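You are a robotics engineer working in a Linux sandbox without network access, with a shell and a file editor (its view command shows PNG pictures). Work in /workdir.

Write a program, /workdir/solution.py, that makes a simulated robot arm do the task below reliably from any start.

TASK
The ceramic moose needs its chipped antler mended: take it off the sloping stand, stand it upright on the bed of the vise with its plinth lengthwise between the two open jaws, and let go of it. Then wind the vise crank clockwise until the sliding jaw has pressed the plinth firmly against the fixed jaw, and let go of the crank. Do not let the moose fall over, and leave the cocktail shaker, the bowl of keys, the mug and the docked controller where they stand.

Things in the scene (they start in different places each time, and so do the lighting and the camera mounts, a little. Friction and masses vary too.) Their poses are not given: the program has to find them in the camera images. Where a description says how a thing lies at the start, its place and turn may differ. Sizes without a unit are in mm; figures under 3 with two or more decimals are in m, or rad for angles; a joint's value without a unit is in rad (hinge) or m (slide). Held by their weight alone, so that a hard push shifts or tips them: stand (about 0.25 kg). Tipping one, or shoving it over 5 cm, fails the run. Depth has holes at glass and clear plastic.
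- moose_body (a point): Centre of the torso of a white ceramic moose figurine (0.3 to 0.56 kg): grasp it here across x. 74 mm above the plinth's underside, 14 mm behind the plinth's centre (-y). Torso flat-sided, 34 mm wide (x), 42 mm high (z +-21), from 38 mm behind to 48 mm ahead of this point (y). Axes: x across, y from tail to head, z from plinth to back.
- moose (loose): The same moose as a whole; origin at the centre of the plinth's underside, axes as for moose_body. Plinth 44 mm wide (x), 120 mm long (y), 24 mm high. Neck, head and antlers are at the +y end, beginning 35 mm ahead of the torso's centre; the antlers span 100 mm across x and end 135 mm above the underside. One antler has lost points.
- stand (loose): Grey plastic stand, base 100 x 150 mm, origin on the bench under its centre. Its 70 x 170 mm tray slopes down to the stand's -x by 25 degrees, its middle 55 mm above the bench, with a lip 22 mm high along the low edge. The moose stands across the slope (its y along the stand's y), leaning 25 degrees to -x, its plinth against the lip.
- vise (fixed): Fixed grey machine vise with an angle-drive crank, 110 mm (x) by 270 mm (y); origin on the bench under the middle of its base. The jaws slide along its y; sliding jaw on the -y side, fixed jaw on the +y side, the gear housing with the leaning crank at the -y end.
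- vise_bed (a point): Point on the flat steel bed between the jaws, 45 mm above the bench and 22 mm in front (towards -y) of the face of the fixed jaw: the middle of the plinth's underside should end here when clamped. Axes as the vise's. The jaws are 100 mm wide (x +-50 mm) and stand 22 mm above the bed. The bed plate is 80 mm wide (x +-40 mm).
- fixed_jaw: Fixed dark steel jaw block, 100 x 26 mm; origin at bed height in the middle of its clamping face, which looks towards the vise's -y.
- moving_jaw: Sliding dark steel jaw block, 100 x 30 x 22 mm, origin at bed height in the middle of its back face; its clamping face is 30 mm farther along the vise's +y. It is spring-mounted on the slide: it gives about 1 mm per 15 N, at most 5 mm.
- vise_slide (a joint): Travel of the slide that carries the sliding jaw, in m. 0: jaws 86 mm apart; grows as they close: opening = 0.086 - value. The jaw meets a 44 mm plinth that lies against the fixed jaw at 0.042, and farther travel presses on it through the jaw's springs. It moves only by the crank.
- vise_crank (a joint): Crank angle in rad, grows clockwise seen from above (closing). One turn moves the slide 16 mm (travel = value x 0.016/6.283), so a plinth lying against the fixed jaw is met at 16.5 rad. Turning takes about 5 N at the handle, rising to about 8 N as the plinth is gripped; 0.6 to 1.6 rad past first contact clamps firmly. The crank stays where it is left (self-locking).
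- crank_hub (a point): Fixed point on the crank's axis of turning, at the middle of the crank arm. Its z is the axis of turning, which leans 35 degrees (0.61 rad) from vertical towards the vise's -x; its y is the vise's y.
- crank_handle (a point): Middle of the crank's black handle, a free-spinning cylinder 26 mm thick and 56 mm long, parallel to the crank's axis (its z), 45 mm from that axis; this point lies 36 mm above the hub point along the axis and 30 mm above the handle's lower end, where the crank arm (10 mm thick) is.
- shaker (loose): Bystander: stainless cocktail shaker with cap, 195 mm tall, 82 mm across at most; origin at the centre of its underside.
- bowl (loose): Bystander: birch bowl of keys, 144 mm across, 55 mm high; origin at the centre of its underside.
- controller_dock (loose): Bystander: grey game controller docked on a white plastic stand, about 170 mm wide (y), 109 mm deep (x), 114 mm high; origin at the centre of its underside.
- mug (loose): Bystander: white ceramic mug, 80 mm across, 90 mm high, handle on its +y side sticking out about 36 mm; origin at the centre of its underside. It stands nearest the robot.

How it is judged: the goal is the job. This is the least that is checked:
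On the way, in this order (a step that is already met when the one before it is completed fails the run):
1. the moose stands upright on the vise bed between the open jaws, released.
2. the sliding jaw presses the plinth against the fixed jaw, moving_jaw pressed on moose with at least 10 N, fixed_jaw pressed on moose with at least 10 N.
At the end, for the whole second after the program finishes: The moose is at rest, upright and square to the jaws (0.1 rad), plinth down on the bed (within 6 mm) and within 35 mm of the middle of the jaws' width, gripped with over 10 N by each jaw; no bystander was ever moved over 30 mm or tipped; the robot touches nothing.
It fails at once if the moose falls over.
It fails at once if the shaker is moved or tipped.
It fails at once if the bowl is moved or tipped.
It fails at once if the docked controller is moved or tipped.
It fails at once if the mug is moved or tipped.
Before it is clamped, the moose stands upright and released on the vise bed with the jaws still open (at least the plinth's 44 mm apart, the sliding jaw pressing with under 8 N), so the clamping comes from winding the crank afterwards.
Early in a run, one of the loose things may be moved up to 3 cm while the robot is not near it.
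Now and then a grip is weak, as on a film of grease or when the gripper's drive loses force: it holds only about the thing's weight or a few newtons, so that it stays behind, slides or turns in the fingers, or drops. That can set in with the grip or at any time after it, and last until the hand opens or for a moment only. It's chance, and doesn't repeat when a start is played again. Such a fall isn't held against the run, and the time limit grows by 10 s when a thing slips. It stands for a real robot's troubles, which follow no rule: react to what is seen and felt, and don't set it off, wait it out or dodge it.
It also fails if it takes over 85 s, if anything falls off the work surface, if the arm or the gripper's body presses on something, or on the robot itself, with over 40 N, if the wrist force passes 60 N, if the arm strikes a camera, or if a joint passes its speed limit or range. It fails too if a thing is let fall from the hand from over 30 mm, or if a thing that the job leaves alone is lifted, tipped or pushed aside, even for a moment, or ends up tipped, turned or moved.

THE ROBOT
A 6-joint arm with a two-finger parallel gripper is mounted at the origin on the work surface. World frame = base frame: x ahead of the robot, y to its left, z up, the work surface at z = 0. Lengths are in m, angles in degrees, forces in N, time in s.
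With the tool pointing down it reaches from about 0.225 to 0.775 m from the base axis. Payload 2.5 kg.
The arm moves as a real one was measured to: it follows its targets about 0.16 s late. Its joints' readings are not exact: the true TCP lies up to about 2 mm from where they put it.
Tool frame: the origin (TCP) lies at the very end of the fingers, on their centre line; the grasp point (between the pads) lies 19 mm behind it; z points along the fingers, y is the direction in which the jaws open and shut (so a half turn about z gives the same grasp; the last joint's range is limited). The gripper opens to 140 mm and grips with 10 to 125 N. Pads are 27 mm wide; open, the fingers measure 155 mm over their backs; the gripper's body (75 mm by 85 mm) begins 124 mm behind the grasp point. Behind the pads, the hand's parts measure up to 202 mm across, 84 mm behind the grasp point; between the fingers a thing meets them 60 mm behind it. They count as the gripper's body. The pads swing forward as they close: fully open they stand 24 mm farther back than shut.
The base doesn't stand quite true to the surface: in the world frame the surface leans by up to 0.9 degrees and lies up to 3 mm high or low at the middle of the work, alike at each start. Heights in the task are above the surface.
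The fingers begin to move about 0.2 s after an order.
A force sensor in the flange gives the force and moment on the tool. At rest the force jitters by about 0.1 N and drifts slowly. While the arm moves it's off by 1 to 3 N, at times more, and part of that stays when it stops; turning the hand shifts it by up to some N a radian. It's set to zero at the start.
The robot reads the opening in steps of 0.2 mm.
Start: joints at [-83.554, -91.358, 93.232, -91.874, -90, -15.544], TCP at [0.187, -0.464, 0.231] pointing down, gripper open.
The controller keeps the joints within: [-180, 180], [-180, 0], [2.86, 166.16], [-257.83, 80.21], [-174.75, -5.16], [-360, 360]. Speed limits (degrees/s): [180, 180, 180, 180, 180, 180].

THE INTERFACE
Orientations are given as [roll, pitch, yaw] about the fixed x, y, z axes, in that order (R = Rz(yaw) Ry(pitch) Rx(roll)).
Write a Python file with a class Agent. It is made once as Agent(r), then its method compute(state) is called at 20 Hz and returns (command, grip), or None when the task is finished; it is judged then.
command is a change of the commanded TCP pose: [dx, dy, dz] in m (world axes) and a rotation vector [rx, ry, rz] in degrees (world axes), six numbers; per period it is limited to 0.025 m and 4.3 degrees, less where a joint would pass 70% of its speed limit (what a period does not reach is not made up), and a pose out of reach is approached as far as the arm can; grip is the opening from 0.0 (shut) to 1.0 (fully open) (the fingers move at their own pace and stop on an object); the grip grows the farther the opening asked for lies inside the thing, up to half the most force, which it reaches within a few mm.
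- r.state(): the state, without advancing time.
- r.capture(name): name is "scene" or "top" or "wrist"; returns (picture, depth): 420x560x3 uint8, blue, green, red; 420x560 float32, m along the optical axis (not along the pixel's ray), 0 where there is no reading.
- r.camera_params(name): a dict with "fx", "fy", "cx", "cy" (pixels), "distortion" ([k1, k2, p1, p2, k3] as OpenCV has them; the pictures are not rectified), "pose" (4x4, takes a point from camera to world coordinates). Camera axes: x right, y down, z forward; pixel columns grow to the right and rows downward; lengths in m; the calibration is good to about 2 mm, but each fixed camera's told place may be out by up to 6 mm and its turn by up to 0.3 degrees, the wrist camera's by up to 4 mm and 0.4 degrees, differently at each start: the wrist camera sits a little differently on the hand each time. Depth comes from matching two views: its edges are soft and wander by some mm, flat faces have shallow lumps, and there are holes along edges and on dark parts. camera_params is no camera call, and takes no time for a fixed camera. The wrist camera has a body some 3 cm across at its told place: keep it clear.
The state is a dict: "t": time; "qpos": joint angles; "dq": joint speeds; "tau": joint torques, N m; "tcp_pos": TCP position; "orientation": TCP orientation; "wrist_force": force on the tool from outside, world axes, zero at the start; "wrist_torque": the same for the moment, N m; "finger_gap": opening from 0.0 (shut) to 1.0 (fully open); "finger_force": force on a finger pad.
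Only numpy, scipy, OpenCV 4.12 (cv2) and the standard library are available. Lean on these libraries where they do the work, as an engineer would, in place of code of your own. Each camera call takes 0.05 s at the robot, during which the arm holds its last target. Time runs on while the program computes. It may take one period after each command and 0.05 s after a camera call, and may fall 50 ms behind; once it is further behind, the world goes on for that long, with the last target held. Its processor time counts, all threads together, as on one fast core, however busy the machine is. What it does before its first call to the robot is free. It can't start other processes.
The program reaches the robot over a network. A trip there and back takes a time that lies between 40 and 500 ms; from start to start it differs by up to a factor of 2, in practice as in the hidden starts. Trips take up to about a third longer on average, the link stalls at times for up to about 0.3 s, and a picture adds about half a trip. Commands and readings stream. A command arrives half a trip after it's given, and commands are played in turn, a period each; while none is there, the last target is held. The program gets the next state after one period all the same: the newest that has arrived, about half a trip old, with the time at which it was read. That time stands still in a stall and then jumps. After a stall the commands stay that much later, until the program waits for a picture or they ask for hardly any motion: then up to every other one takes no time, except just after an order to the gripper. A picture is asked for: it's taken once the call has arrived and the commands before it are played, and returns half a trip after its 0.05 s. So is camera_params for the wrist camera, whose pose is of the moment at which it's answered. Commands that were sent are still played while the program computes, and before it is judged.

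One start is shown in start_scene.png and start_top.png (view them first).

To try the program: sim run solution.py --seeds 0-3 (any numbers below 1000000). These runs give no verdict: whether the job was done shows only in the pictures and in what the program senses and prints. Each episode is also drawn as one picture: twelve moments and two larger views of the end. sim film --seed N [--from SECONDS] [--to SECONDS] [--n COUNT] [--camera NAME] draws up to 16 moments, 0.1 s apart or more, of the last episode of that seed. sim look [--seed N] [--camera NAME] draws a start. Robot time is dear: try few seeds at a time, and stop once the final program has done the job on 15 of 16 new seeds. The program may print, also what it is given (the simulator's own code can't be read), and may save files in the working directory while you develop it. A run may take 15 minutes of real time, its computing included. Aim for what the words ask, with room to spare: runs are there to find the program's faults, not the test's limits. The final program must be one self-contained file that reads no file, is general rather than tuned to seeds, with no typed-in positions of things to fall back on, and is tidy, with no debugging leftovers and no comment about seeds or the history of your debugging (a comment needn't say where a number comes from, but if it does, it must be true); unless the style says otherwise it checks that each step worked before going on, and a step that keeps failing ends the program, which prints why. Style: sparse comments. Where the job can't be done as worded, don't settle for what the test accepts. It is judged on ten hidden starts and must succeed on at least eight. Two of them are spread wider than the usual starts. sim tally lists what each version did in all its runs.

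View /workdir/start_scene.png

View /workdir/start_top.png

```bash
cd /workdir; ls -la; sim --help; sim run --help; sim look --help; sim film --help; nproc; python3 -V
```

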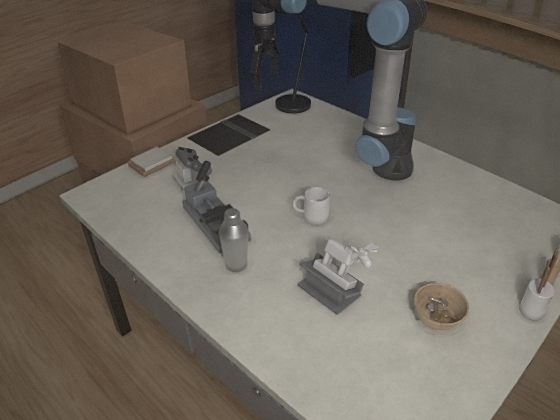

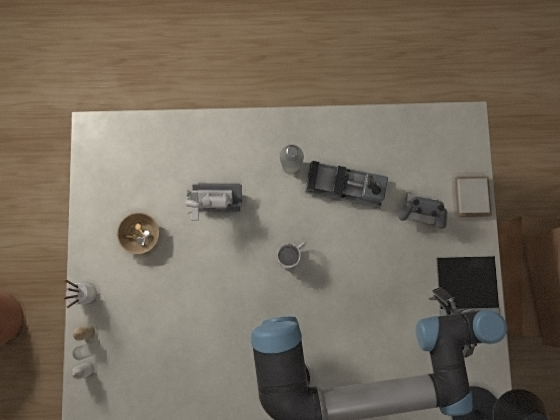

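```text
total 580
drwxr-xr-x  3 agent agent   4096 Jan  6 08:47 .
drwxr-xr-x 23 root  root    4096 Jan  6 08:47 ..
drwxr-xr-x  2 agent agent   4096 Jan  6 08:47 pics
-rw-r--r--  1 agent agent 292099 Jan  1  1970 start_scene.png
-rw-r--r--  1 agent agent 284785 Jan  1  1970 start_top.png
usage: sim [-h] {run,look,film,tally} ...

positional arguments:
  {run,look,film,tally}

options:
  -h, --help            show this help message and exit
usage: sim run [-h] [--seeds SEEDS] [--film] program

positional arguments:
  program

options:
  -h, --help     show this help message and exit
  --seeds SEEDS
  --film
usage: sim look [-h] [--seed SEED] [--camera CAMERA]

options:
  -h, --help       show this help message and exit
  --seed SEED
  --camera CAMERA
usage: sim film [-h] [--seed SEED] [--from START] [--to STOP] [--n N]
                [--camera CAMERA]

options:
  -h, --help       show this help message and exit
  --seed SEED
  --from START
  --to STOP
  --n N
  --camera CAMERA
4
Python 3.13.15
```

```bash
cd /workdir; for s in 0 1 2 3 4 5 6 7; do sim look --seed $s --camera top; done; ls pics; sim tally
```

```bash
cd /workdir; mkdir -p dev data; cat > dev/cap0.py <<'E'
import numpy as np, pickle, time, os
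class Agent:
    def __init__(s,r):
        s.r=r
    def compute(s,st):
        d={'st':st}
        print(st)
        for n in ['top','scene','wrist']:
            d[n]=s.r.capture(n)+(s.r.camera_params(n),)
            print(n,s.r.state()['t'],d[n][2])
        k=len(os.listdir('/workdir/data'))
        pickle.dump(d,open('/workdir/data/c0_%d.pkl'%(time.time()*1000),'wb'))
        return None
E
sim run dev/cap0.py --seeds 0-1; ls data pics
```

```text
picture: /workdir/pics/look_1.png
picture: /workdir/pics/look_2.png
picture: /workdir/pics/look_3.png
picture: /workdir/pics/look_4.png
picture: /workdir/pics/look_5.png
picture: /workdir/pics/look_6.png
picture: /workdir/pics/look_7.png
picture: /workdir/pics/look_8.png
look_1.png
look_2.png
look_3.png
look_4.png
look_5.png
look_6.png
look_7.png
look_8.png
no runs yet
```

```text
seed 0: ran (2.09 s)
  peaks (forces smoothed over 0.04 s; joint_speed as a share of its limit): {'wrist_N': 0.05, 'joint_speed': 0.0}
  printed:
    {'t': 0.0, 'qpos': array([-83.55443526, -91.35812043,  93.23237997, -91.87378245,
           -90.00021046, -15.54480335]), 'dq': array([ 0.06930207, -0.05875866, -0.15888262, -0.085321  , -0.1362906 ,
            0.01302258]), 'tau': array([-2.06341908e-01, -2.27766217e+01, -2.36970179e+01, -2.64638619e+00,
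           -3.07764705e-02,  5.61192454e-03]), 'tcp_pos': array([ 0.18722859, -0.46362678,  0.23119296]), 'orientation': array([ 1.79999925e+02,  5.16040142e-04, -6.80096319e+01]), 'wrist_force': array([0., 0., 0.]), 'wrist_torque': array([-8.62157214e-05, -1.21308274e-03,  7.33806368e-04]), 'finger_force': 0.0, 'finger_gap': 1.0005}
    top 0.1667 {'fx': 549.0507715191907, 'fy': 549.0507715191907, 'cx': 280.4284221679223, 'cy': 209.18611105931063, 'distortion': array([0.03079915, 0.        , 0.        , 0.        , 0.        ]), 'pose': array([[-0.00732317, -0.98346446,  0.18095313,  0.25086168],
           [-0.99997054,  0.00678636, -0.00358547,  0.00580982],
           [ 0.00229817, -0.18097406, -0.98348518,  1.89552326],
           [ 0.        ,  0.        ,  0.        ,  1.        ]])}
    scene 0.3917 {'fx': 507.8370612471051, 'fy': 507.8370612471051, 'cx': 281.7760160294532, 'cy': 210.9457616917314, 'distortion': array([-0.1750485,  0.       ,  0.       ,  0.       ,  0.       ]), 'pose': array([[-0.70310184,  0.44880063, -0.55156668,  1.3713202 ],
           [ 0.71108677,  0.44174284, -0.54700902,  0.81973162],
           [-0.00184736, -0.77681482, -0.62972639,  1.0368013 ],
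           [ 0.        ,  0.        ,  0.        ,  1.        ]])}
    wrist 0.7333 {'fx': 325.526827012219, 'fy': 325.526827012219, 'cx': 286.6769008193655, 'cy': 205.75178816465123, 'distortion': array([-0.0297574,  0.       ,  0.       ,  0.       ,  0.       ]), 'pose': array([[-9.26780790e-01, -3.66766808e-01, -8.09905860e-02,
             1.94829679e-01],
           [-3.75602370e-01,  9.04705151e-01,  2.01075730e-01,
            -5.37506095e-01],
           [-4.75303472e-04,  2.16773380e-01, -9.76221837e-01,
             4.54559205e-01],
           [ 0.00000000e+00,  0.00000000e+00,  0.00000000e+00,
             1.00000000e+00]])}
seed 1: ran (2.18 s)
  peaks (forces smoothed over 0.04 s; joint_speed as a share of its limit): {'wrist_N': 0.05, 'joint_speed': 0.0}
  printed:
    {'t': 0.0, 'qpos': array([-83.55443526, -91.35812043,  93.23169242, -91.87378245,
           -90.00021046, -15.5441158 ]), 'dq': array([-0.03750306,  0.01653151, -0.13610293, -0.02746873,  0.16091472,
            0.14778612]), 'tau': array([-2.03300012e-01, -2.27950160e+01, -2.36900753e+01, -2.64430301e+00,
           -1.52756457e-02,  1.30637377e-02]), 'tcp_pos': array([ 0.18722907, -0.46363103,  0.23119886]), 'orientation': array([ 1.79999741e+02, -1.46362583e-04, -6.80103195e+01]), 'wrist_force': array([0., 0., 0.]), 'wrist_torque': array([0.01406032, 0.00937301, 0.00529808]), 'finger_force': 0.0, 'finger_gap': 1.0005}
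    top 0.1833 {'fx': 549.0507715191907, 'fy': 549.0507715191907, 'cx': 280.4284221679223, 'cy': 209.18611105931063, 'distortion': array([0.03079915, 0.        , 0.        , 0.        , 0.        ]), 'pose': array([[-2.01849703e-02, -9.82535221e-01,  1.84978663e-01,
             2.32199119e-01],
           [-9.99791915e-01,  2.03820373e-02, -8.36315622e-04,
             1.61077094e-02],
           [-2.94853245e-03, -1.84957052e-01, -9.82742181e-01,
             1.91698429e+00],
           [ 0.00000000e+00,  0.00000000e+00,  0.00000000e+00,
             1.00000000e+00]])}
    scene 0.425 {'fx': 507.8370612471051, 'fy': 507.8370612471051, 'cx': 281.7760160294532, 'cy': 210.9457616917314, 'distortion': array([-0.1750485,  0.       ,  0.       ,  0.       ,  0.       ]), 'pose': array([[-0.68961872,  0.45323805, -0.56480199,  1.37497804],
           [ 0.72416086,  0.42715493, -0.54141456,  0.7959864 ],
           [-0.00413172, -0.78237711, -0.62279129,  1.00007616],
           [ 0.        ,  0.        ,  0.        ,  1.        ]])}
    wrist 0.8083 {'fx': 325.526827012219, 'fy': 325.526827012219, 'cx': 286.6769008193655, 'cy': 205.75178816465123, 'distortion': array([-0.0297574,  0.       ,  0.       ,  0.       ,  0.       ]), 'pose': array([[-9.26780873e-01, -3.66766614e-01, -8.09905207e-02,
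             1.94831517e-01],
           [-3.75602167e-01,  9.04705224e-01,  2.01075783e-01,
            -5.37505547e-01],
           [-4.75336958e-04,  2.16773405e-01, -9.76221832e-01,
             4.54558839e-01],
           [ 0.00000000e+00,  0.00000000e+00,  0.00000000e+00,
             1.00000000e+00]])}
2 run
data:
c0_1799225320974.pkl
c0_1799225320991.pkl

pics:
look_1.png
look_2.png
look_3.png
look_4.png
look_5.png
look_6.png
look_7.png
look_8.png
```

```bash
cd /workdir; python3 -c "
import cv2,numpy as np
ims=[cv2.imread(f'pics/look_{i}.png') for i in range(1,9)]
print(ims[0].shape)
ims=[cv2.resize(i[60:360,50:530],None,fx=1.3,fy=1.3) for i in ims]
cv2.imwrite('pics/m.png',np.vstack([np.hstack(ims[i:i+2]) for i in range(0,8,2)]))
import pickle,glob
d=pickle.load(open(sorted(glob.glob('data/c0*'))[0],'rb'))
rows=[]
for n in ['top','scene','wrist']:
    im,z,p=d[n]
    zz=cv2.applyColorMap(np.clip((z-np.percentile(z[z>0],2))/(np.percentile(z[z>0],80)-np.percentile(z[z>0],2))*255,0,255).astype('u1'),cv2.COLORMAP_JET);zz[z==0]=0
    rows.append(np.hstack([im,zz]))
cv2.imwrite('pics/d.png',np.vstack(rows))
"; python3 -c "import matplotlib; print(matplotlib.__version__)"
```

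View /workdir/pics/m.png

View /workdir/pics/d.png

```text
(420, 560, 3)
Traceback (most recent call last):
  File "<string>", line 1, in <module>
    import matplotlib; print(matplotlib.__version__)
    ^^^^^^^^^^^^^^^^^
ModuleNotFoundError: No module named 'matplotlib'
```

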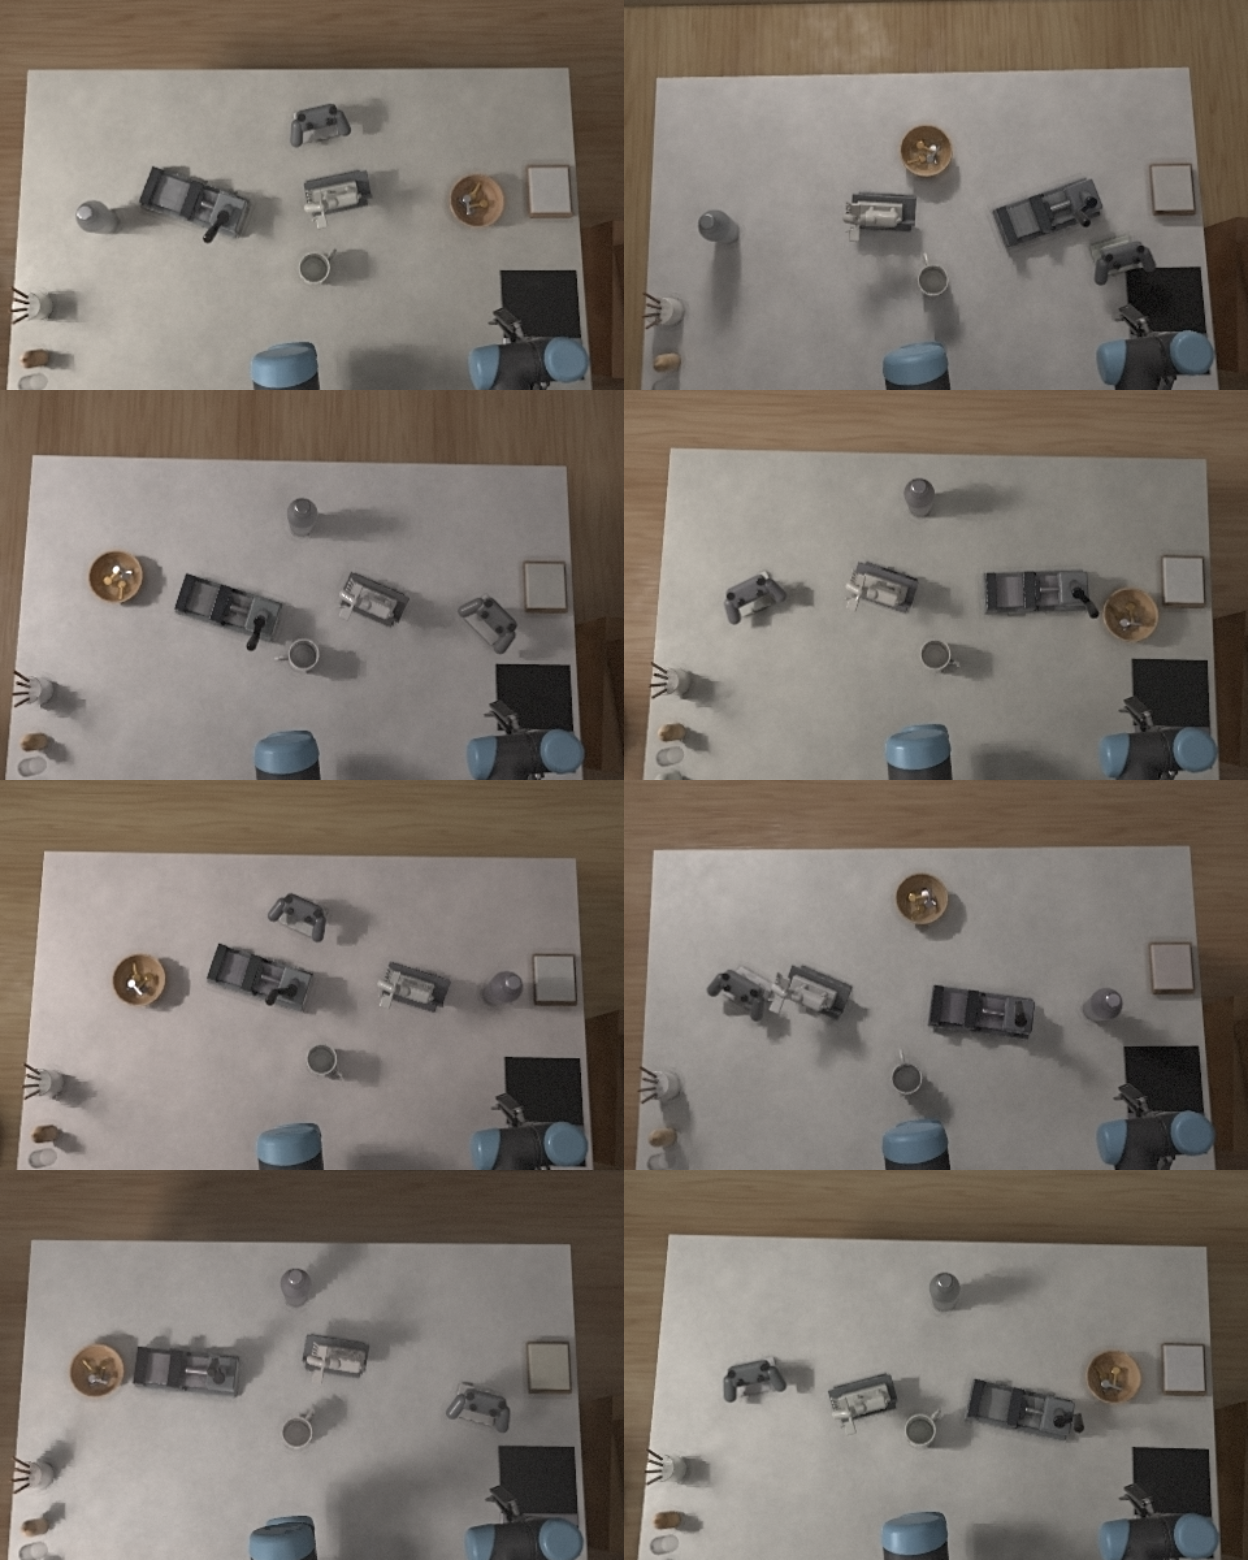

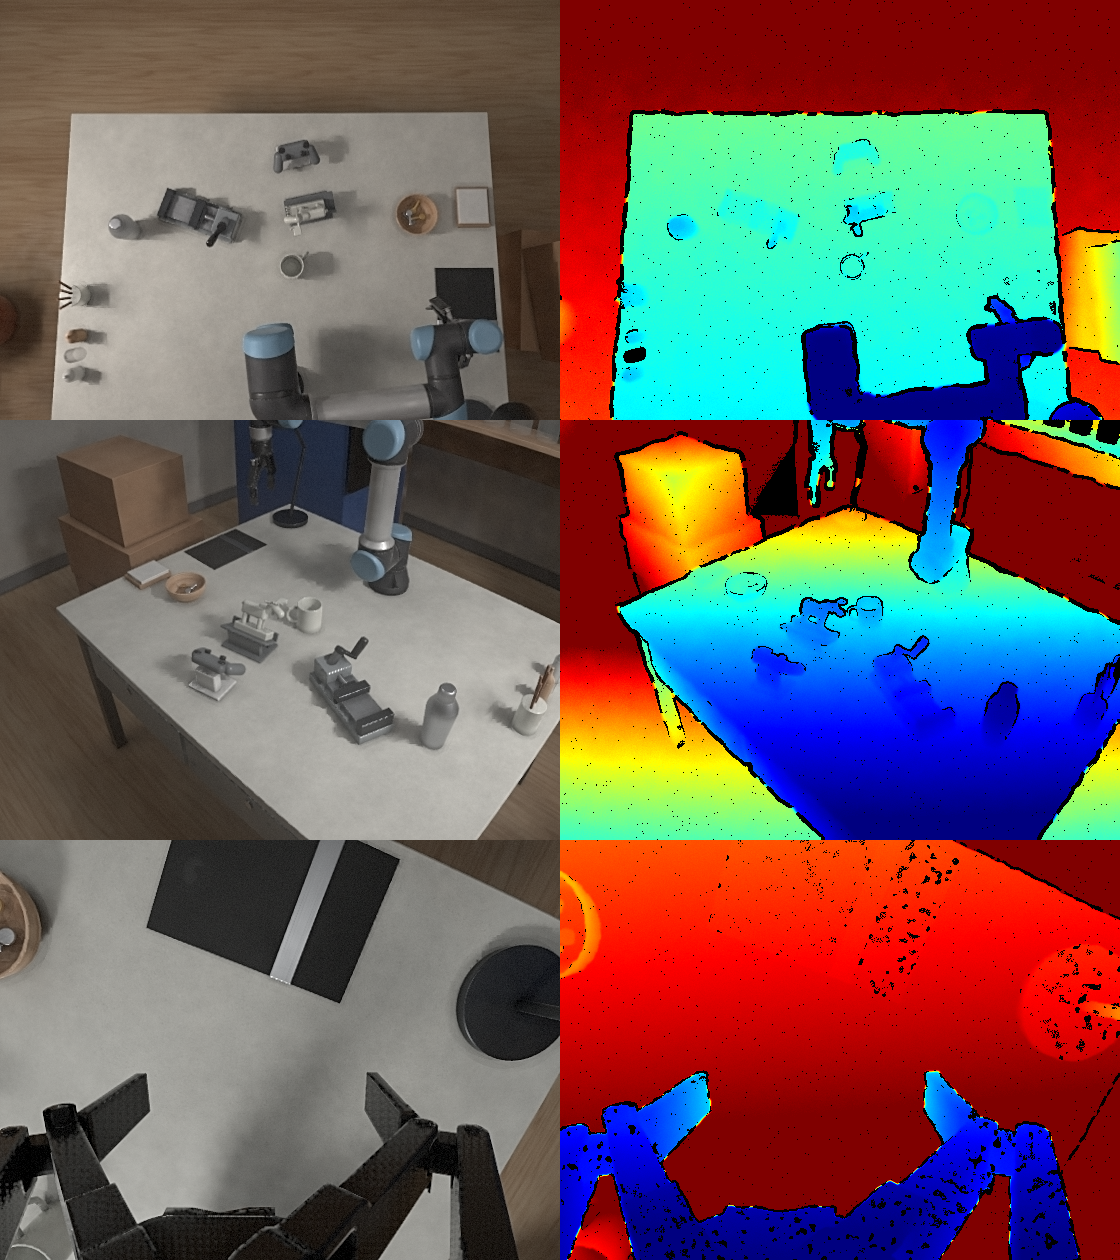

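```bash
cd /workdir; cat > dev/u.py <<'E'
import numpy as np, cv2, pickle, glob
def cloud(z,p):
    K=np.array([[p['fx'],0,p['cx']],[0,p['fy'],p['cy']],[0,0,1]])
    u,v=np.meshgrid(np.arange(560.),np.arange(420.))
    n=cv2.undistortPoints(np.stack([u,v],-1).reshape(-1,1,2),K,np.array(p['distortion'])).reshape(420,560,2)
    P=np.dstack([n*z[...,None],z])
    return P@p['pose'][:3,:3].T+p['pose'][:3,3]
def ortho(P,C,ax,lo,hi,res,zr=None,grid=0.01,sz=1):
    a,b,c=ax
    W=int((hi[0]-lo[0])/res);H=int((hi[1]-lo[1])/res)
    im=np.zeros((H,W,3),'u1')
    for g in np.arange(np.ceil(lo[0]/grid),hi[0]/grid):
        x=int((g*grid-lo[0])/res); im[:,min(x,W-1)]=130 if g==0 else 80 if g%5==0 else 40
    for g in np.arange(np.ceil(lo[1]/grid),hi[1]/grid):
        y=int((hi[1]-g*grid)/res); im[min(y,H-1)]=130 if g==0 else 80 if g%5==0 else 40
    o=np.argsort(P[:,c]);P=P[o]
    if C is None:
        zr=zr or (P[0,c],P[-1,c])
        C=cv2.applyColorMap(np.clip((P[:,c]-zr[0])/(zr[1]-zr[0])*255,0,255).astype('u1')[:,None],cv2.COLORMAP_TURBO)[:,0]
    else: C=C[o]
    i=((P[:,a]-lo[0])/res).astype(int);j=((hi[1]-P[:,b])/res).astype(int)
    m=(i>=0)&(i<W-sz)&(j>=0)&(j<H-sz)
    for di in range(sz):
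      for dj in range(sz): im[j[m]+dj,i[m]+di]=C[m]
    return im
E
cat > dev/a.py <<'E'
from u import *
rows=[]
for f in sorted(glob.glob('../data/c0*')):
    d=pickle.load(open(f,'rb'));r=[]
    for n in ['top','scene']:
        im,z,p=d[n];P=cloud(z,p)[z>0]
        m=(abs(P[:,2])<.02)&(P[:,0]>.2)&(P[:,0]<.8)&(abs(P[:,1])<.5)
        Q=P[m];A=np.c_[Q[:,:2],np.ones(len(Q))];c=np.linalg.lstsq(A,Q[:,2],rcond=None)[0];print(n,c,np.std(A@c-Q[:,2]))
        r.append(ortho(P[P[:,2]<.3],None,(1,0,2),(-.65,.15),(.65,.9),.002,(-.01,.2),.1,2))
    rows.append(np.hstack(r))
cv2.imwrite('../pics/d.png',np.vstack(rows))
E
cd dev; python3 a.py
```

View /workdir/pics/d.png

```text
top [ 0.01175875  0.00018541 -0.00504326] 0.006053368422716994
scene [ 7.92625910e-03  7.51412025e-04 -6.38800186e-05] 0.003792882652387966
top [ 0.01114199  0.00041583 -0.00992322] 0.0064491191926667815
scene [ 0.01124238 -0.00354064 -0.01114545] 0.00482099786249105
```

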